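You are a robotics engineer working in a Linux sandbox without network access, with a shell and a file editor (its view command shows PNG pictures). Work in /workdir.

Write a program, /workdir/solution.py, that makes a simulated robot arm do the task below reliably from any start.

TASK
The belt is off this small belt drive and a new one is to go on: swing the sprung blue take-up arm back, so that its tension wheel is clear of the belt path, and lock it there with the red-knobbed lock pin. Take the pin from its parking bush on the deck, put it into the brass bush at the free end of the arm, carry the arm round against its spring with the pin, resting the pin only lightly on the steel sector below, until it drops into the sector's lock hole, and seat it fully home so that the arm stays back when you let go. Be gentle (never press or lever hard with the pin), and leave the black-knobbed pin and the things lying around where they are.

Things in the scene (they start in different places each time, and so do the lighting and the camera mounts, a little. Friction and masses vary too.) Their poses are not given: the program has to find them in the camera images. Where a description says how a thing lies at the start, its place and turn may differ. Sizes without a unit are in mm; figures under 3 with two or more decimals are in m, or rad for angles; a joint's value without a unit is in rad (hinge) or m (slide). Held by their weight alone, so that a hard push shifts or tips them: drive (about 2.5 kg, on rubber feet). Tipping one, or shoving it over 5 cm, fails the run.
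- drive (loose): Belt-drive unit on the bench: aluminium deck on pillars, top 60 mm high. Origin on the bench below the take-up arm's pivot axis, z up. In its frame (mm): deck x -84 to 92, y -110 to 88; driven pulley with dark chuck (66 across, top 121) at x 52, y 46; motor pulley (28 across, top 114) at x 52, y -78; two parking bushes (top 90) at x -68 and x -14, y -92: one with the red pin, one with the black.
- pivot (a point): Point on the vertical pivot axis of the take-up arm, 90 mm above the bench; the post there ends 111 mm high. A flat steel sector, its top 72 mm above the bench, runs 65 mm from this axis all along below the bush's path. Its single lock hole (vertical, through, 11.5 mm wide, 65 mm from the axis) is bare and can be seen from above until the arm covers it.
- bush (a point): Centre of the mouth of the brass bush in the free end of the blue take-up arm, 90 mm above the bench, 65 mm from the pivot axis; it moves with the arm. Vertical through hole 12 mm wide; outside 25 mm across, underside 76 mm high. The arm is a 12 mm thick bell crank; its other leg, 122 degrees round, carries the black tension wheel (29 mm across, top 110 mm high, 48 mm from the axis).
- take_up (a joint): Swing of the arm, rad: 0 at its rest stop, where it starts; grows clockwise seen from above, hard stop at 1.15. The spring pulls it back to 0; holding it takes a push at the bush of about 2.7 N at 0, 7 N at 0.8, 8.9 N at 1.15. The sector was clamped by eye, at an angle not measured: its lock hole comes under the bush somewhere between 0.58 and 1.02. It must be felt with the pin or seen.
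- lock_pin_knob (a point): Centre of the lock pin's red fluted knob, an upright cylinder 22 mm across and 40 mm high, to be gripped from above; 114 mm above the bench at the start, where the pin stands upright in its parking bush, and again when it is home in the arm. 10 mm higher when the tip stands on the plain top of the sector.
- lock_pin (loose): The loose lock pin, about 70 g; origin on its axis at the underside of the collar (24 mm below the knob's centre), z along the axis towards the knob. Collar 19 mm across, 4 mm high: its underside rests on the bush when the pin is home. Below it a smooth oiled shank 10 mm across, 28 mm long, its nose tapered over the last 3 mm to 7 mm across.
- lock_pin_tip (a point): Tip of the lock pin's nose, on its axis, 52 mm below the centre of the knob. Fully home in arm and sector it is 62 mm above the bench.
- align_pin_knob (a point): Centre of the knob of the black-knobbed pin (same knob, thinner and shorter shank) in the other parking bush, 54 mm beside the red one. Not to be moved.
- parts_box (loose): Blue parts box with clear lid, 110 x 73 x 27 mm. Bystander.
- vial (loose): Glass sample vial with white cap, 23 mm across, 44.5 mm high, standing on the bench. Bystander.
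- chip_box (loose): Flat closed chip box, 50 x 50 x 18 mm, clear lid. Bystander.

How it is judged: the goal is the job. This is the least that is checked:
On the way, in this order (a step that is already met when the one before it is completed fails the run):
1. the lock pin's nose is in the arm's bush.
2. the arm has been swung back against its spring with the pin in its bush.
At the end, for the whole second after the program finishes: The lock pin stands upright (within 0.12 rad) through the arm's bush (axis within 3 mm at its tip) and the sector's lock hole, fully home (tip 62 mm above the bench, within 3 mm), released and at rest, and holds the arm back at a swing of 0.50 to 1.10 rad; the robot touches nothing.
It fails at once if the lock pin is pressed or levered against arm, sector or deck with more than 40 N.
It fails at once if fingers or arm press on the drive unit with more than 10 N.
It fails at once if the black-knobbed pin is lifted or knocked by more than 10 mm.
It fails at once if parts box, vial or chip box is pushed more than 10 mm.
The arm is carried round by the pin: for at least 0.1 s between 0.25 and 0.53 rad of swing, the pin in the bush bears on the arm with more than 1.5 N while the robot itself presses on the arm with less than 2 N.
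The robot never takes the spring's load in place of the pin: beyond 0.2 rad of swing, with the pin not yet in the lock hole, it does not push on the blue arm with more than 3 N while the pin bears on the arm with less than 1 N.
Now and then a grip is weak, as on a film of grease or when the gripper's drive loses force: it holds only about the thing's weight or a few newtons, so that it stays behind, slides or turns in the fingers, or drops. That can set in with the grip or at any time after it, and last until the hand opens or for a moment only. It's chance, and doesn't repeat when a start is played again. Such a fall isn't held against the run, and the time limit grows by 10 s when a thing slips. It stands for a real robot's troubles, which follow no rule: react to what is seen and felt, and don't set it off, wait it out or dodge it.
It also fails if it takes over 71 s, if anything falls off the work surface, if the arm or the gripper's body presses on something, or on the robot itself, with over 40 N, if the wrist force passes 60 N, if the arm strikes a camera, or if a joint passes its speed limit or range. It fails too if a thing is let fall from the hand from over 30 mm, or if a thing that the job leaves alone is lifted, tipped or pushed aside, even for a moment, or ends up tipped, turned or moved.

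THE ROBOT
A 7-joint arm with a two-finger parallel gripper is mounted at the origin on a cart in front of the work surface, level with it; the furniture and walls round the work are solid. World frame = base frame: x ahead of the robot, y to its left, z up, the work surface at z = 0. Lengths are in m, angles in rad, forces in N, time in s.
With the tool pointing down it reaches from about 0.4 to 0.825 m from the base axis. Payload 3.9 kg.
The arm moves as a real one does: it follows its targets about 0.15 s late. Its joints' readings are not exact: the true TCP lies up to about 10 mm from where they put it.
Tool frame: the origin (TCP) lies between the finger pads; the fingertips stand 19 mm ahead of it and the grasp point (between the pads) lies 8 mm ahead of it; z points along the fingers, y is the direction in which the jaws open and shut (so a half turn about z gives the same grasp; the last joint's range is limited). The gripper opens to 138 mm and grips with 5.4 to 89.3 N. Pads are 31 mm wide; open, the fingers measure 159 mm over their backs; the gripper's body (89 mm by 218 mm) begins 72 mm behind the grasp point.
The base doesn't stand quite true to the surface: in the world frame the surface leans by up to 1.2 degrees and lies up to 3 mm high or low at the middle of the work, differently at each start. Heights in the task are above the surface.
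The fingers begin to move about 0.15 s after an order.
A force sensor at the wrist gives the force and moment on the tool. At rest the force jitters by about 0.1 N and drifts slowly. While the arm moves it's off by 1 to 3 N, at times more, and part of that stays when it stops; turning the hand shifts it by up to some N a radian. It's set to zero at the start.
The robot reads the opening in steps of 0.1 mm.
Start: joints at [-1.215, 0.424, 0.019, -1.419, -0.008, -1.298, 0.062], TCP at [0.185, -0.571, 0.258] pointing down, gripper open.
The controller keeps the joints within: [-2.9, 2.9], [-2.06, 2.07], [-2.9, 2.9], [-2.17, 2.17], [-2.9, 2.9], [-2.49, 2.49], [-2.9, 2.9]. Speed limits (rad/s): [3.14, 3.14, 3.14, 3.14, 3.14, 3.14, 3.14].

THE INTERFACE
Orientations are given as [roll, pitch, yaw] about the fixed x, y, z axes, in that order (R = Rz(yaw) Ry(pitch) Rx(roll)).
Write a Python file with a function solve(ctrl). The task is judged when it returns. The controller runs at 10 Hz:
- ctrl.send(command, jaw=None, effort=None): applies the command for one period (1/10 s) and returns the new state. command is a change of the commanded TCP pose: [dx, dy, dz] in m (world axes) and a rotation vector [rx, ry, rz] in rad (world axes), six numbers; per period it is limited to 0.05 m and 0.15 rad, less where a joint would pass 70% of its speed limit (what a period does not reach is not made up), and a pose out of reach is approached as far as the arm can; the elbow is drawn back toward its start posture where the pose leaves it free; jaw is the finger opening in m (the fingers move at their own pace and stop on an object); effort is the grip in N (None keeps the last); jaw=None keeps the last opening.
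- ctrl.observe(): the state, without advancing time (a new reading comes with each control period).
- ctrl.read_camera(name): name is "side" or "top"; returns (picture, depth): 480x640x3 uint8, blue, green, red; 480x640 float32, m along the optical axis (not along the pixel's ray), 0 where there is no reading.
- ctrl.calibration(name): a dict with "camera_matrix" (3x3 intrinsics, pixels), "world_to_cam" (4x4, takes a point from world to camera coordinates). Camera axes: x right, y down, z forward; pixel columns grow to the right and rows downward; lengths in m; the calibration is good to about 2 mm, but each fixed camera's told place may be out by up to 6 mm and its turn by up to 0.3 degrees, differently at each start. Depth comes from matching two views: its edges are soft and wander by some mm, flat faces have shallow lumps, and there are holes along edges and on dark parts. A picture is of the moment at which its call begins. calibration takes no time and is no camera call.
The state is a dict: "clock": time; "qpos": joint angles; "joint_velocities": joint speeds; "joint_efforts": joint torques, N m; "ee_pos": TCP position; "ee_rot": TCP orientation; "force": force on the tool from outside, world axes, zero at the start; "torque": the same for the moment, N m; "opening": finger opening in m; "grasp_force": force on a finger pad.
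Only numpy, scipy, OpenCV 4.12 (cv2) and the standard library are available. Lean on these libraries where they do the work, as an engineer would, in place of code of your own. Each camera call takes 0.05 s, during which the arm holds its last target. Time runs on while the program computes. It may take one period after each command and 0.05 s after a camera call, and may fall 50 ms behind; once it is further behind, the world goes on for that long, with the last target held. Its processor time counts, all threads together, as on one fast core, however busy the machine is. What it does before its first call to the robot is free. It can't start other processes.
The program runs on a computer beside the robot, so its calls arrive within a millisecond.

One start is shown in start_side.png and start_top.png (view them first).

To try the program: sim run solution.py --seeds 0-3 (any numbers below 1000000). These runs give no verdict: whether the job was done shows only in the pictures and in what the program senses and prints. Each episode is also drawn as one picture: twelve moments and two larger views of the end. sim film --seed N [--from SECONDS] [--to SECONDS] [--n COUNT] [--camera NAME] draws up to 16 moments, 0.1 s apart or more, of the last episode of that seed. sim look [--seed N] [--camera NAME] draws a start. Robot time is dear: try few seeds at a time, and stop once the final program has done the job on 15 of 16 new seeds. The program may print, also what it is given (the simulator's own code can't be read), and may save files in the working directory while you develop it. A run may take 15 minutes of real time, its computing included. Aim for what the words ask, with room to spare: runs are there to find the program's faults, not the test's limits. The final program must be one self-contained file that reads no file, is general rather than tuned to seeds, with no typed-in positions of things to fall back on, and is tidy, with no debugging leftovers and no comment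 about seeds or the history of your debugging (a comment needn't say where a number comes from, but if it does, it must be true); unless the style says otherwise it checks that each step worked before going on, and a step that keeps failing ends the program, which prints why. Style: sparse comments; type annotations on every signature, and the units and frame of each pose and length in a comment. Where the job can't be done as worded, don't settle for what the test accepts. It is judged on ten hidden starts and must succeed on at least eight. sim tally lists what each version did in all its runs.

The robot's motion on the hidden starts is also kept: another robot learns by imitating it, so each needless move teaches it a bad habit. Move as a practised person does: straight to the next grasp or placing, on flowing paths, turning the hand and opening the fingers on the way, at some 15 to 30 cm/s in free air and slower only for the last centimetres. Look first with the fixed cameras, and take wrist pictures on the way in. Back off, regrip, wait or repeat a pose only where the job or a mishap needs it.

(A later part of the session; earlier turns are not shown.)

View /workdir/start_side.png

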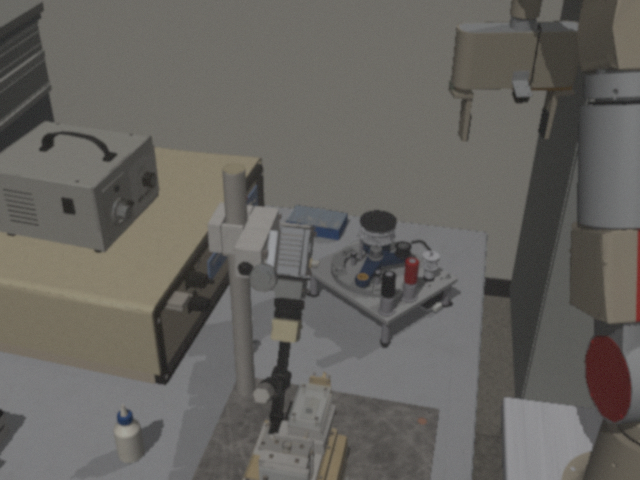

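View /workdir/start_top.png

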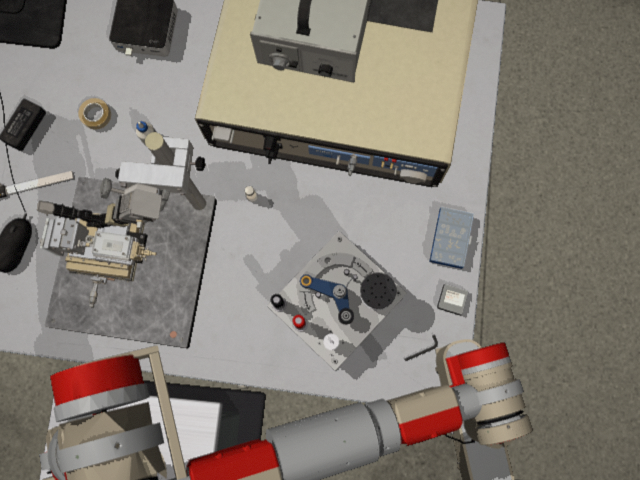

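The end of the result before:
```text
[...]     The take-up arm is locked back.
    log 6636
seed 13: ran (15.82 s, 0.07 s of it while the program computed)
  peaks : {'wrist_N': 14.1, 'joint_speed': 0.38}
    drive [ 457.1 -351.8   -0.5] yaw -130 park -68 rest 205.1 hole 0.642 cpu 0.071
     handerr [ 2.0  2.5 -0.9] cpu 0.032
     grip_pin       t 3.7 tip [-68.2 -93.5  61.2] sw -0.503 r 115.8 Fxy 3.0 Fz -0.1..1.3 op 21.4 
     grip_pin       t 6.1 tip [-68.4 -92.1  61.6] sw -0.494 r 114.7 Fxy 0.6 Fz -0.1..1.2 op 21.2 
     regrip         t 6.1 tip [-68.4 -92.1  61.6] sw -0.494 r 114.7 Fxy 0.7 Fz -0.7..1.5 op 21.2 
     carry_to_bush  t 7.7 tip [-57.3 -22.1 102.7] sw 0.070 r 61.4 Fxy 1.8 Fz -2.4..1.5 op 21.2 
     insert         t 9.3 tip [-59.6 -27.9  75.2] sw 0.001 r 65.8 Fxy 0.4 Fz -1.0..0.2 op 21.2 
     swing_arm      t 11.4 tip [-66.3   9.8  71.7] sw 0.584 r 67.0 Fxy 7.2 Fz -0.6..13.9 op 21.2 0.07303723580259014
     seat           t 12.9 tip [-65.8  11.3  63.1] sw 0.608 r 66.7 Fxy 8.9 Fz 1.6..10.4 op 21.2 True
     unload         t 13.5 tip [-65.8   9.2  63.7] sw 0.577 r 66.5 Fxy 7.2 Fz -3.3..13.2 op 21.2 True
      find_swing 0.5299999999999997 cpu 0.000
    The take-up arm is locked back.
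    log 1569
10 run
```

```bash
cd /workdir; f(){ sed -E 's/sw .* F/F/' ; }; for n in 9266 0946; do echo == $n; grep -e ^grip -e ^carry data/log_$n.txt | head -20 | f; done; echo == 13; grep -v reach data/log_1569.txt | head -30 | f;  grep swing_ar data/log_1569.txt | f; echo == 6; grep -v reach data/log_8550.txt | f
```

```text
== 9266
grip_pin 3.3 cmd [-68.0 -92.0  62.0] tip [-68.4 -92.0  61.9] F [-0.3  0.6  0.0] op 56.1 g 0.0
grip_pin 3.4 cmd [-68.0 -92.0  62.0] tip [-68.6 -92.0  61.7] F [-0.3  0.6  0.1] op 50.1 g 0.0
grip_pin 3.5 cmd [-68.0 -92.0  62.0] tip [-68.7 -92.1  61.6] F [ 0.0 -0.0 -0.3] op 26.6 g 0.0
grip_pin 3.6 cmd [-68.0 -92.0  62.0] tip [-68.8 -92.4  61.6] F [ 0.1 -0.6 -0.2] op 21.9 g 7.9
grip_pin 3.7 cmd [-68.0 -92.0  62.0] tip [-68.8 -93.0  61.5] F [ 0.0 -2.5  2.0] op 21.3 g 33.8
carry_to 3.8 cmd [-67.2 -91.0  64.1] tip [-68.3 -92.0  61.9] F [ 0.1 -1.8 -0.8] op 21.7 g 11.5
carry_to 3.9 cmd [-67.3 -91.1  68.5] tip [-68.3 -92.1  61.9] F [ 0.1 -1.1 -0.7] op 21.7 g 11.3
carry_to 4.0 cmd [-67.4 -91.2  75.4] tip [-67.5 -93.6  62.1] F [ 0.0  0.2 -1.0] op 21.7 g 11.3
carry_to 4.1 cmd [-67.5 -91.4  84.4] tip [-67.3 -94.5  66.6] F [ 0.1  0.1 -1.7] op 21.7 g 11.3
carry_to 4.2 cmd [-67.7 -91.7  95.1] tip [-68.5 -93.9  76.6] F [-0.0  0.0 -1.0] op 21.7 g 11.3
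carry_to 4.3 cmd [-67.9 -91.9 106.9] tip [-68.6 -93.1  88.3] F [-0.0  0.0 -1.1] op 21.7 g 11.3
carry_to 4.4 cmd [-67.7 -89.9 118.7] tip [-68.5 -92.5 100.7] F [-0.0  0.0 -0.6] op 21.7 g 11.3
carry_to 4.5 cmd [-65.9 -77.3 121.4] tip [-68.4 -92.3 112.6] F [ 0.1 -1.7  1.5] op 21.7 g 11.3
carry_to 4.6 cmd [-64.0 -64.3 122.0] tip [-67.3 -82.2 121.0] F [-0.0 -0.4  0.6] op 21.7 g 11.3
carry_to 4.7 cmd [-62.1 -51.8 121.8] tip [-65.1 -68.4 124.3] F [-0.3  0.1 -1.1] op 21.7 g 11.3
carry_to 4.8 cmd [-60.4 -40.1 120.7] tip [-61.3 -56.7 123.8] F [ 0.3 -0.2 -0.6] op 21.7 g 11.3
carry_to 4.9 cmd [-59.0 -30.3 117.2] tip [-60.1 -44.8 121.8] F [-0.0  0.0 -0.9] op 21.7 g 11.3
carry_to 5.0 cmd [-58.7 -28.0 109.0] tip [-59.2 -34.2 118.0] F [-0.0  0.1 -0.7] op 21.7 g 11.3
carry_to 5.1 cmd [-58.7 -28.0 102.0] tip [-58.2 -28.8 111.5] F [ 0.1  0.0 -1.0] op 21.7 g 11.3
carry_to 5.2 cmd [-58.7 -28.0  97.6] tip [-57.7 -28.1 106.1] F [ 0.3 -0.4 -0.9] op 21.7 g 11.3
== 0946
grip_pin 2.8 cmd [-14.0 -92.0  62.0] tip [-14.6 -91.4  62.4] F [ 0.1  0.2 -0.5] op 56.1 g 0.0
grip_pin 2.9 cmd [-14.0 -92.0  62.0] tip [-14.9 -91.5  62.0] F [ 0.1  0.2 -0.2] op 50.1 g 0.0
grip_pin 3.0 cmd [-14.0 -92.0  62.0] tip [-15.2 -91.7  61.7] F [ 0.1 -0.3  0.3] op 26.6 g 0.2
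grip_pin 3.1 cmd [-14.0 -92.1  62.0] tip [-15.4 -92.2  61.5] F [ 0.3 -1.0  0.6] op 22.4 g 7.8
grip_pin 3.2 cmd [-14.0 -92.1  62.0] tip [-15.5 -92.5  61.5] F [ 0.8 -1.5  0.1] op 21.5 g 43.9
carry_to 3.3 cmd [-12.5 -91.7  63.8] tip [-14.0 -92.0  62.0] F [ 0.1 -1.3  0.1] op 21.5 g 43.9
carry_to 3.4 cmd [-12.6 -91.7  67.7] tip [-13.9 -92.0  62.0] F [-0.3 -0.8 -0.6] op 21.5 g 43.9
carry_to 3.5 cmd [-12.8 -91.7  73.8] tip [-13.4 -93.4  62.2] F [ 0.0  0.1 -1.4] op 21.5 g 43.9
carry_to 3.6 cmd [-13.1 -91.8  81.8] tip [-13.5 -93.6  66.1] F [-0.0  1.3 -2.3] op 21.5 g 43.9
carry_to 3.7 cmd [-13.4 -91.9  91.4] tip [-13.9 -93.5  74.8] F [ 0.1  0.9 -1.8] op 21.5 g 43.9
carry_to 3.8 cmd [-13.7 -91.9 102.2] tip [-14.2 -93.3  85.1] F [ 0.1  0.4 -1.1] op 21.5 g 43.9
carry_to 3.9 cmd [-14.0 -92.0 114.0] tip [-14.3 -93.4  96.4] F [ 0.0  0.0 -0.8] op 21.5 g 43.9
carry_to 4.0 cmd [-19.0 -84.8 120.3] tip [-14.6 -93.9 108.1] F [ 0.2 -0.1 -0.3] op 21.5 g 43.9
carry_to 4.1 cmd [-26.3 -74.4 121.6] tip [-16.6 -88.2 116.5] F [ 0.1  0.0 -1.8] op 21.5 g 43.9
carry_to 4.2 cmd [-33.5 -64.0 122.0] tip [-21.3 -77.9 123.2] F [0.3 0.1 0.6] op 21.5 g 43.9
carry_to 4.3 cmd [-40.7 -53.8 121.9] tip [-29.9 -68.2 123.8] F [-0.1 -0.2 -1.1] op 21.5 g 43.9
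carry_to 4.4 cmd [-47.4 -44.2 121.2] tip [-37.4 -58.0 123.1] F [ 0.0 -0.0 -0.9] op 21.6 g 12.9
carry_to 4.5 cmd [-53.5 -35.4 119.6] tip [-44.6 -48.3 121.8] F [-0.1  0.1 -1.2] op 21.7 g 12.2
carry_to 4.6 cmd [-58.3 -28.6 115.2] tip [-51.0 -39.2 119.8] F [-0.0  0.1 -0.4] op 21.7 g 12.1
carry_to 4.7 cmd [-58.6 -28.0 107.4] tip [-56.3 -31.5 115.8] F [-0.2  0.1 -1.2] op 21.7 g 12.1
== 13
grip_pin 3.3 cmd [-68.0 -92.0  62.0] tip [-68.1 -91.8  61.9] F [ 0.0 -0.1  0.2] op 56.1 g 0.0
grip_pin 3.4 cmd [-68.0 -92.0  62.0] tip [-68.2 -91.8  61.7] F [ 0.0 -0.1  0.1] op 50.1 g 0.0
grip_pin 3.5 cmd [-68.0 -92.0  62.0] tip [-68.2 -92.0  61.6] F [-0.1 -0.6 -0.1] op 26.6 g 1.0
grip_pin 3.6 cmd [-68.0 -92.3  62.0] tip [-68.3 -92.6  61.3] F [ 0.0 -1.0  0.0] op 22.1 g 7.8
grip_pin 3.7 cmd [-68.0 -92.3  62.0] tip [-68.2 -93.5  61.2] F [ 0.0 -3.0  1.3] op 21.4 g 25.3
carry_to 3.8 cmd [-67.8 -90.8  64.4] tip [-68.0 -91.8  62.0] F [-0.0 -1.8 -0.4] op 21.9 g 4.0
carry_to 3.9 cmd [-67.8 -90.9  68.8] tip [-68.0 -91.9  62.1] F [-0.1 -1.3 -0.6] op 21.9 g 3.8
carry_to 4.0 cmd [-67.9 -91.1  75.7] tip [-67.4 -93.2  62.4] F [-0.0  0.2 -1.0] op 21.8 g 3.8
carry_to 4.1 cmd [-67.9 -91.3  84.7] tip [-66.9 -94.5  68.0] F [ 0.0 -0.0 -1.4] op 21.8 g 3.8
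carry_to 4.2 cmd [-67.9 -91.6  95.4] tip [-67.4 -93.5  77.8] F [-0.0  0.0 -1.3] op 21.8 g 3.8
carry_to 4.3 cmd [-68.0 -91.9 107.2] tip [-67.9 -92.7  89.2] F [ 0.0 -0.0 -0.8] op 21.2 g 3.7
carry_to 4.4 cmd [-67.7 -89.6 118.8] tip [-68.3 -92.1 101.5] F [ 0.0  0.0 -0.0] op 3.0 g 0.0
regrip   4.5 cmd [-67.7 -89.6 118.8] tip [-68.5 -90.9 112.6] F [ 0.0 -0.0  1.2] op 0.4 g 0.0
regrip   4.6 cmd [-68.3 -92.1 101.5] tip [-68.7 -89.2 115.8] F [0.1 0.2 0.9] op 6.4 g 0.0
regrip   4.7 cmd [-68.3 -92.1 101.5] tip [-69.5 -85.9 113.0] F [0.0 0.1 1.5] op 29.9 g 0.0
regrip   4.8 cmd [-68.3 -92.1 101.5] tip [-69.8 -86.4 107.5] F [-0.0 -0.0 -0.6] op 51.5 g 0.0
regrip   4.9 cmd [-68.3 -92.1  99.3] tip [-68.5 -91.1 104.5] F [ 0.2 -0.7  0.8] op 55.4 g 0.0
regrip   5.0 cmd [-68.3 -92.1  93.6] tip [-68.7 -91.1 101.2] F [-0.0  0.1  0.6] op 55.9 g 0.0
regrip   5.1 cmd [-68.2 -92.1  85.9] tip [-68.7 -91.6  95.9] F [-0.0 -0.0  0.4] op 55.9 g 0.0
regrip   5.2 cmd [-68.1 -92.1  77.5] tip [-68.6 -91.8  88.6] F [-0.0 -0.0  0.6] op 56.1 g 0.0
regrip   5.3 cmd [-68.1 -92.0  69.8] tip [-68.5 -92.0  80.4] F [-0.0  0.0  0.2] op 56.1 g 0.0
regrip   5.4 cmd [-68.0 -92.0  64.2] tip [-68.4 -92.1  72.6] F [-0.0  0.0 -0.1] op 56.1 g 0.0
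regrip   5.5 cmd [-68.0 -92.0  62.0] tip [-68.4 -92.2  66.5] F [ 0.0  0.0 -0.7] op 56.1 g 0.0
regrip   5.6 cmd [-68.0 -92.0  62.0] tip [-68.3 -92.2  63.1] F [-0.0  0.0 -0.2] op 56.1 g 0.0
grip_pin 5.7 cmd [-68.0 -92.0  62.0] tip [-68.3 -92.0  62.0] F [-0.0  0.0 -0.1] op 56.1 g 0.0
grip_pin 5.8 cmd [-68.0 -92.0  62.0] tip [-68.4 -91.9  61.7] F [-0.0 -0.0  0.0] op 50.1 g 0.0
grip_pin 5.9 cmd [-68.0 -92.0  62.0] tip [-68.4 -91.9  61.7] F [-0.0 -0.0  0.2] op 26.6 g 0.0
grip_pin 6.0 cmd [-68.0 -92.0  62.0] tip [-68.4 -92.1  61.6] F [-0.0 -0.5  1.0] op 21.7 g 8.0
grip_pin 6.1 cmd [-68.0 -92.0  62.0] tip [-68.4 -92.1  61.6] F [-0.0 -0.5  1.2] op 21.2 g 45.0
carry_to 6.2 cmd [-67.7 -91.9  63.9] tip [-68.0 -92.0  62.0] F [-0.1 -0.4  1.2] op 21.2 g 45.0
swing_ar 9.4 cmd [-59.5 -27.0  74.2] tip [-59.7 -27.8  74.5] F [-0.1 -0.2 -0.6] op 21.2 g 45.0
swing_ar 9.5 cmd [-60.2 -25.2  73.8] tip [-59.8 -27.7  73.6] F [-0.1  0.0  0.7] op 21.2 g 45.0
swing_ar 9.6 cmd [-61.2 -22.4  73.8] tip [-59.9 -27.6  73.3] F [ 0.2 -1.9 11.8] op 21.2 g 45.0
swing_ar 9.7 cmd [-62.5 -19.5  75.8] tip [-60.1 -27.4  73.2] F [ 0.8 -4.5 13.9] op 21.2 g 45.0
swing_ar 9.8 cmd [-63.8 -16.5  77.6] tip [-60.3 -27.2  73.3] F [ 1.5 -6.3 11.0] op 21.2 g 45.1
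swing_ar 9.9 cmd [-65.1 -13.6  77.8] tip [-61.0 -25.4  73.4] F [ 0.8 -5.5  6.3] op 21.2 g 45.1
swing_ar 10.0 cmd [-66.4 -10.6  77.2] tip [-62.2 -22.6  73.5] F [ 0.9 -5.0  4.8] op 21.2 g 45.0
swing_ar 10.1 cmd [-67.3  -7.5  77.0] tip [-63.2 -19.8  73.4] F [ 1.2 -5.4  5.9] op 21.2 g 45.0
swing_ar 10.2 cmd [-68.0  -4.3  77.4] tip [-64.2 -16.9  73.3] F [ 1.2 -6.0  6.3] op 21.2 g 45.0
swing_ar 10.3 cmd [-68.6  -1.1  77.8] tip [-65.1 -14.0  73.4] F [ 1.0 -6.0  5.7] op 21.2 g 45.0
swing_ar 10.4 cmd [-69.1   2.1  77.8] tip [-65.9 -11.1  73.4] F [ 1.0 -6.0  5.1] op 21.2 g 45.0
swing_ar 10.5 cmd [-69.3   5.3  77.8] tip [-66.4  -8.1  73.4] F [ 1.0 -6.2  5.1] op 21.2 g 45.0
swing_ar 10.6 cmd [-69.3   8.6  77.9] tip [-66.7  -5.2  73.3] F [ 1.0 -6.5  5.2] op 21.2 g 45.1
swing_ar 10.7 cmd [-69.2  11.8  78.0] tip [-66.8  -2.2  73.3] F [ 0.9 -6.8  5.1] op 21.2 g 45.1
swing_ar 10.8 cmd [-68.9  14.5  78.1] tip [-66.9   0.8  73.3] F [ 0.9 -7.0  4.3] op 21.2 g 45.1
swing_ar 10.9 cmd [-68.6  16.5  77.9] tip [-66.8   3.4  73.3] F [ 0.8 -7.1  5.1] op 21.2 g 45.1
swing_ar 11.0 cmd [-68.2  18.0  78.1] tip [-66.7   5.7  73.2] F [ 0.8 -7.1  5.1] op 21.2 g 45.1
swing_ar 11.1 cmd [-67.8  19.0  78.1] tip [-66.5   7.4  73.1] F [ 0.8 -6.7  3.8] op 21.2 g 45.1
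swing_ar 11.2 cmd [-67.4  19.6  77.8] tip [-66.4   8.7  72.7] F [ 0.6 -5.9  1.6] op 21.2 g 45.1
swing_ar 11.3 cmd [-67.1  20.2  77.0] tip [-66.3   9.3  72.3] F [ 0.7 -6.0  2.0] op 21.2 g 45.1
swing_ar 11.4 cmd [-66.7  20.8  76.8] tip [-66.3   9.8  71.7] F [ 0.6 -6.0  1.7] op 21.2 g 45.1
== 6
grip_pin 3.3 cmd [-68.0 -92.0  62.0] tip [-68.5 -92.0  61.9] F [ 0.0  0.5 -1.3] op 56.1 g 0.0
grip_pin 3.4 cmd [-68.0 -92.0  62.0] tip [-68.9 -92.1  61.7] F [ 0.1  0.5 -1.2] op 50.1 g 0.0
grip_pin 3.5 cmd [-68.0 -92.0  62.0] tip [-69.3 -92.3  61.6] F [-0.1 -0.9 -0.3] op 26.6 g 1.4
grip_pin 3.6 cmd [-68.0 -92.3  62.0] tip [-69.6 -92.8  61.4] F [ 0.3 -0.8 -0.9] op 22.1 g 7.8
grip_pin 3.7 cmd [-68.0 -92.3  62.0] tip [-69.7 -93.1  61.4] F [ 0.2 -0.5 -0.4] op 21.4 g 44.2
carry_to 3.8 cmd [-66.4 -91.3  64.2] tip [-67.9 -92.0  62.0] F [-0.2 -0.5 -0.3] op 21.4 g 44.2
carry_to 3.9 cmd [-66.5 -91.3  68.7] tip [-67.6 -92.0  62.0] F [-0.2 -0.1 -1.4] op 21.4 g 44.2
carry_to 4.0 cmd [-66.8 -91.4  75.6] tip [-66.5 -93.1  62.2] F [-0.3  0.1 -2.3] op 21.4 g 44.2
carry_to 4.1 cmd [-67.1 -91.6  84.6] tip [-66.7 -93.6  67.3] F [-1.0  1.0 -2.0] op 21.4 g 44.2
carry_to 4.2 cmd [-67.4 -91.7  95.2] tip [-67.1 -93.6  77.1] F [-0.1  0.7 -1.9] op 21.4 g 44.2
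carry_to 4.3 cmd [-67.8 -91.9 107.1] tip [-67.2 -93.4  88.5] F [ 0.1 -0.1 -0.4] op 21.4 g 44.2
carry_to 4.4 cmd [-67.7 -89.8 118.7] tip [-67.7 -93.5 100.8] F [-0.1 -0.0 -1.2] op 21.4 g 44.2
carry_to 4.5 cmd [-65.9 -77.1 121.4] tip [-67.5 -92.5 112.5] F [ 0.1 -0.7 -0.8] op 21.4 g 44.2
carry_to 4.6 cmd [-64.0 -64.2 122.0] tip [-66.8 -81.9 121.2] F [ 0.1 -0.5  1.2] op 21.4 g 44.2
carry_to 4.7 cmd [-62.2 -51.6 121.8] tip [-64.3 -68.5 124.3] F [-0.1  0.1 -0.4] op 21.4 g 44.2
carry_to 4.8 cmd [-60.5 -40.0 120.7] tip [-61.7 -56.6 123.6] F [ 0.1 -0.1 -0.4] op 21.4 g 44.2
carry_to 4.9 cmd [-59.1 -30.1 117.2] tip [-59.9 -44.6 121.7] F [ 0.0  0.0 -0.8] op 21.4 g 44.2
carry_to 5.0 cmd [-58.7 -27.8 109.0] tip [-58.0 -33.7 117.9] F [-0.0  0.0 -0.3] op 21.4 g 44.2
carry_to 5.1 cmd [-58.7 -27.8 102.0] tip [-54.2 -27.1 111.4] F [ 0.6  0.3 -1.2] op 21.4 g 44.2
carry_to 5.2 cmd [-58.7 -27.8  97.6] tip [-55.2 -27.3 106.0] F [-0.0 -0.5 -2.2] op 21.4 g 44.2
carry_to 5.3 cmd [-58.7 -27.8  96.0] tip [-60.7 -21.7 102.5] F [-0.4  1.2 -2.2] op 21.4 g 44.2
insert   5.4 cmd [-58.7 -27.8  96.0] tip [-61.2 -25.9  98.8] F [-0.1 -0.1 -1.5] op 21.4 g 44.2
insert   5.5 cmd [-58.7 -27.8  96.0] tip [-61.3 -28.4  97.0] F [-0.1 -0.0 -0.9] op 21.7 g 7.4
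insert   5.6 cmd [-58.7 -27.8  96.0] tip [-61.5 -28.3  96.5] F [ 0.0  0.0 -0.8] op 21.2 g 45.0
insert   5.7 cmd [-58.7 -27.8  96.0] tip [-61.2 -28.5  96.1] F [-0.1 -0.0 -0.7] op 21.2 g 45.0
insert   5.8 cmd [-58.7 -27.8  96.0] tip [-60.5 -28.4  95.9] F [ 0.0 -0.1 -0.6] op 21.2 g 45.0
insert   5.9 cmd [-58.7 -27.8  96.0] tip [-60.0 -28.2  95.7] F [ 0.0 -0.0 -1.1] op 21.2 g 45.0
insert   6.0 cmd [-58.7 -27.8  96.0] tip [-59.6 -28.2  95.6] F [ 0.0 -0.1 -1.1] op 21.2 g 45.0
insert   6.1 cmd [-58.7 -27.8  96.0] tip [-59.4 -28.1  95.5] F [-0.0 -0.0 -1.0] op 21.2 g 45.0
insert   6.2 cmd [-58.7 -27.8  94.0] tip [-59.4 -28.0  95.4] F [-0.0  0.0  0.1] op 21.2 g 45.0
insert   6.3 cmd [-58.7 -27.8  92.0] tip [-59.2 -27.8  94.2] F [-0.0  0.0  0.6] op 21.2 g 45.0
insert   6.4 cmd [-58.7 -27.8  90.0] tip [-59.1 -28.0  92.3] F [ 0.0 -0.0  0.0] op 21.2 g 45.0
insert   6.5 cmd [-58.7 -27.8  88.0] tip [-59.1 -27.9  90.3] F [ 0.1 -0.0 -0.0] op 21.2 g 45.0
insert   6.6 cmd [-58.7 -27.8  86.0] tip [-59.0 -28.3  88.3] F [-0.0 -0.6  0.3] op 21.2 g 45.0
insert   6.7 cmd [-58.7 -28.1  84.0] tip [-59.1 -28.4  86.2] F [ 0.0 -0.7  0.1] op 21.2 g 45.0
insert   6.8 cmd [-58.7 -28.2  82.0] tip [-59.1 -28.4  84.2] F [-0.0 -0.7  0.0] op 21.2 g 45.0
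insert   6.9 cmd [-58.7 -28.4  80.0] tip [-59.1 -28.5  82.3] F [ 0.0 -0.7  0.2] op 21.2 g 45.0
insert   7.0 cmd [-58.7 -28.5  78.3] tip [-59.1 -28.5  80.3] F [-0.0 -0.6  0.4] op 21.2 g 45.0
insert   7.1 cmd [-58.7 -28.6  77.1] tip [-59.0 -28.5  78.6] F [ 0.0 -0.5  0.4] op 21.2 g 45.0
insert   7.2 cmd [-58.7 -28.7  76.2] tip [-59.1 -28.5  77.2] F [ 0.1 -0.4  0.4] op 21.2 g 45.0
insert   7.3 cmd [-58.7 -28.8  75.4] tip [-59.1 -28.6  76.2] F [-0.0 -0.3  0.5] op 21.2 g 45.0
insert   7.4 cmd [-58.7 -28.8  74.6] tip [-59.2 -28.6  75.3] F [-0.0 -0.2  0.5] op 21.2 g 45.0
swing_ar 7.5 cmd [-59.1 -27.9  74.3] tip [-59.0 -28.6  74.5] F [ 0.0 -0.2  0.3] op 21.2 g 45.0
swing_ar 7.6 cmd [-59.8 -26.1  74.1] tip [-59.0 -28.5  74.3] F [-0.0 -1.3  5.9] op 21.2 g 45.0
swing_ar 7.7 cmd [-61.1 -23.5  75.6] tip [-59.2 -28.4  74.0] F [ 0.5 -2.5 14.1] op 21.2 g 45.0
swing_ar 7.8 cmd [-62.3 -20.5  77.6] tip [-59.4 -28.3  74.1] F [ 1.1 -3.8 11.7] op 21.2 g 45.0
swing_ar 7.9 cmd [-63.5 -17.5  78.2] tip [-59.7 -28.1  74.1] F [ 1.9 -5.7  9.3] op 21.2 g 45.0
swing_ar 8.0 cmd [-64.8 -14.5  78.4] tip [-60.6 -26.0  74.2] F [ 1.7 -5.1  6.6] op 21.2 g 45.0
swing_ar 8.1 cmd [-65.8 -11.4  78.1] tip [-61.9 -23.3  74.2] F [ 1.7 -5.1  5.5] op 21.2 g 45.0
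swing_ar 8.2 cmd [-66.7  -8.3  78.1] tip [-62.9 -20.5  74.2] F [ 1.8 -5.4  6.3] op 21.2 g 45.0
swing_ar 8.3 cmd [-67.4  -5.1  78.5] tip [-63.7 -17.6  74.1] F [ 1.9 -5.7  6.0] op 21.2 g 45.0
swing_ar 8.4 cmd [-67.9  -1.9  78.7] tip [-64.4 -14.7  74.1] F [ 1.9 -5.8  5.7] op 21.2 g 45.0
swing_ar 8.5 cmd [-68.2   1.4  78.8] tip [-65.0 -11.8  74.1] F [ 1.8 -5.9  5.0] op 21.2 g 45.1
swing_ar 8.6 cmd [-68.3   4.6  78.8] tip [-65.4  -8.8  74.1] F [ 1.8 -6.2  5.4] op 21.2 g 45.1
swing_ar 8.7 cmd [-68.2   7.9  79.0] tip [-65.7  -5.9  74.0] F [ 1.7 -6.5  5.2] op 21.2 g 45.1
swing_ar 8.8 cmd [-68.0  11.2  79.0] tip [-65.9  -2.9  74.0] F [ 1.6 -6.8  5.3] op 21.2 g 45.1
swing_ar 8.9 cmd [-67.6  14.4  79.1] tip [-65.9   0.1  74.0] F [ 1.5 -7.1  5.4] op 21.2 g 45.1
swing_ar 9.0 cmd [-66.9  17.7  79.2] tip [-65.7   3.0  74.0] F [ 1.3 -7.4  5.1] op 21.2 g 45.1
swing_ar 9.1 cmd [-66.2  20.9  79.2] tip [-65.5   5.9  74.0] F [ 1.2 -7.7  5.0] op 21.2 g 45.1
swing_ar 9.2 cmd [-65.2  23.9  79.2] tip [-65.1   8.8  73.9] F [ 1.0 -8.1  5.4] op 21.2 g 45.1
swing_ar 9.3 cmd [-64.3  26.3  79.3] tip [-64.5  11.6  73.9] F [ 0.7 -8.3  5.2] op 21.2 g 45.1
swing_ar 9.4 cmd [-63.5  28.1  79.3] tip [-64.0  14.1  73.8] F [ 0.5 -8.4  4.9] op 21.2 g 45.1
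swing_ar 9.5 cmd [-62.7  29.3  79.2] tip [-63.4  16.1  73.8] F [ 0.3 -8.2  4.6] op 21.2 g 45.1
swing_ar 9.6 cmd [-62.1  30.1  79.1] tip [-63.0  17.8  73.6] F [-0.0 -7.6  3.7] op 21.2 g 45.1
swing_ar 9.7 cmd [-61.6  30.6  78.8] tip [-62.6  18.9  73.1] F [-0.4 -7.1  2.3] op 21.2 g 45.1
swing_ar 9.8 cmd [-61.2  31.2  78.2] tip [-62.3  19.6  72.9] F [-0.4 -7.1  2.3] op 21.2 g 45.1
swing_ar 9.9 cmd [-60.7  31.7  78.0] tip [-62.1  20.0  72.4] F [-0.7 -7.1  2.1] op 21.2 g 45.1
swing_ar 10.0 cmd [-60.2  32.2  77.6] tip [-61.9  20.4  72.1] F [-0.9 -7.0  2.3] op 21.2 g 45.1
seat     10.1 cmd [-60.0  32.1  76.3] tip [-61.7  20.7  71.7] F [-1.3 -6.9  2.6] op 21.2 g 45.1
seat     10.2 cmd [-59.9  32.1  75.1] tip [-61.7  20.7  71.1] F [-1.5 -6.7  2.6] op 21.2 g 45.1
seat     10.3 cmd [-59.8  32.1  73.8] tip [-61.6  20.7  70.5] F [-1.5 -6.8  2.5] op 21.2 g 45.1
seat     10.4 cmd [-59.7  32.0  72.4] tip [-61.5  21.1  69.8] F [-1.3 -7.4  2.6] op 21.2 g 45.1
seat     10.5 cmd [-59.5  31.7  71.1] tip [-61.6  21.2  69.1] F [-1.0 -8.5  2.9] op 21.2 g 45.1
seat     10.6 cmd [-59.2  31.0  69.9] tip [-61.6  21.3  68.5] F [-0.8 -9.8  3.4] op 21.2 g 45.1
seat     10.7 cmd [-58.9  30.1  68.9] tip [-61.7  21.4  68.1] F [ -0.7 -10.2   3.6] op 21.2 g 45.1
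seat     10.8 cmd [-58.6  29.3  67.7] tip [-61.7  21.3  66.8] F [-0.9 -9.4  3.1] op 21.2 g 45.1
seat     10.9 cmd [-58.4  28.9  67.0] tip [-61.6  21.2  65.6] F [-1.1 -8.6  2.9] op 21.2 g 45.1
seat     11.0 cmd [-58.3  28.6  66.3] tip [-61.6  21.1  64.8] F [-1.2 -8.1  2.7] op 21.2 g 45.1
seat     11.1 cmd [-58.1  28.4  65.5] tip [-61.6  21.0  64.1] F [-1.3 -7.8  2.8] op 21.2 g 45.1
seat     11.2 cmd [-58.0  28.2  64.9] tip [-61.6  21.0  63.9] F [-1.4 -8.2  5.7] op 21.2 g 45.1
seat     11.3 cmd [-57.8  27.7  65.2] tip [-61.6  21.0  63.8] F [-1.5 -8.5  8.3] op 21.2 g 45.1
seat     11.4 cmd [-57.7  27.2  65.7] tip [-61.6  21.0  63.7] F [-1.6 -8.5  9.9] op 21.2 g 45.1
seat     11.5 cmd [-57.6  26.9  66.3] tip [-61.7  21.0  63.7] F [-1.8 -8.2 11.2] op 21.2 g 45.1
unload   11.6 cmd [-58.0  25.3  67.9] tip [-61.6  21.0  63.7] F [-2.0 -7.7 12.1] op 21.2 g 45.1
unload   11.7 cmd [-58.5  23.8  69.5] tip [-61.6  20.9  63.6] F [-2.5 -6.4 11.9] op 21.2 g 45.1
unload   11.8 cmd [-59.1  22.8  70.9] tip [-61.7  20.4  63.8] F [-3.2 -5.1  7.6] op 21.2 g 45.0
unload   11.9 cmd [-59.8  22.0  70.9] tip [-62.0  19.2  63.9] F [-2.8 -4.3  4.0] op 21.2 g 45.0
unload   12.0 cmd [-60.3  21.3  70.6] tip [-62.0  19.1  64.0] F [-2.4 -3.0  2.4] op 21.2 g 45.0
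unload   12.1 cmd [-60.7  21.0  70.4] tip [-62.0  18.9  64.1] F [-2.2 -1.9 -2.7] op 21.2 g 45.0
unload   12.2 cmd [-61.1  20.8  68.9] tip [-61.9  18.9  65.2] F [-2.0 -2.2 -3.1] op 21.2 g 45.0
unload   12.3 cmd [-61.5  20.4  68.3] tip [-62.0  18.9  66.0] F [-1.5 -2.6 -3.0] op 21.2 g 45.0
unload   12.4 cmd [-61.7  19.7  67.8] tip [-62.1  18.9  66.4] F [-1.0 -2.8 -2.7] op 21.2 g 45.0
unload   12.5 cmd [-61.8  19.1  67.4] tip [-62.3  18.9  66.6] F [-0.5 -2.7 -2.8] op 21.2 g 45.0
unload   12.6 cmd [-61.8  18.6  66.9] tip [-62.4  18.9  66.7] F [-0.3 -2.4 -2.7] op 21.2 g 45.0
unload   12.7 cmd [-61.8  18.2  66.4] tip [-62.3  18.9  66.6] F [-0.6 -2.3 -2.4] op 21.2 g 45.0
unload   12.8 cmd [-62.0  17.8  66.0] tip [-62.3  18.9  66.6] F [-0.7 -2.1 -1.5] op 21.2 g 45.0
unload   12.9 cmd [-62.1  17.4  65.9] tip [-62.3  18.8  66.6] F [-0.6 -1.8 -0.6] op 21.2 g 45.0
release  13.0 cmd [-62.1  17.4  65.9] tip [-62.3  18.8  66.6] F [-0.6 -1.4  0.2] op 21.2 g 45.0
release  13.1 cmd [-62.3  18.8  66.6] tip [-62.2  19.3  66.7] F [-0.2 -0.1  0.3] op 27.0 g 0.2
release  13.2 cmd [-62.3  18.8  66.6] tip [-61.6  19.5  66.6] F [-0.0  0.1  0.6] op 49.0 g 0.0
release  13.3 cmd [-62.3  18.8  71.8] tip [-61.1  19.0  66.7] F [-0.0  0.2  0.9] op 55.2 g 0.0
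release  13.4 cmd [-62.3  18.8  84.7] tip [-59.7  15.6  67.7] F [ 0.1 -0.4 -0.7] op 55.9 g 0.0
release  13.5 cmd [-62.3  18.8 101.6] tip [-59.4  16.6  78.0] F [-0.0  0.1  0.0] op 55.9 g 0.0
release  13.6 cmd [-62.3  18.8 118.4] tip [-59.1  18.4  94.0] F [0.0 0.1 1.0] op 56.1 g 0.0
release  13.7 cmd [-62.3  18.8 131.4] tip [-58.6  19.0 110.4] F [ 0.1 -0.0  1.1] op 56.1 g 0.0
release  13.8 cmd [-62.3  18.8 136.6] tip [-58.8  19.3 124.3] F [ 0.1 -0.1  2.4] op 56.1 g 0.0
```

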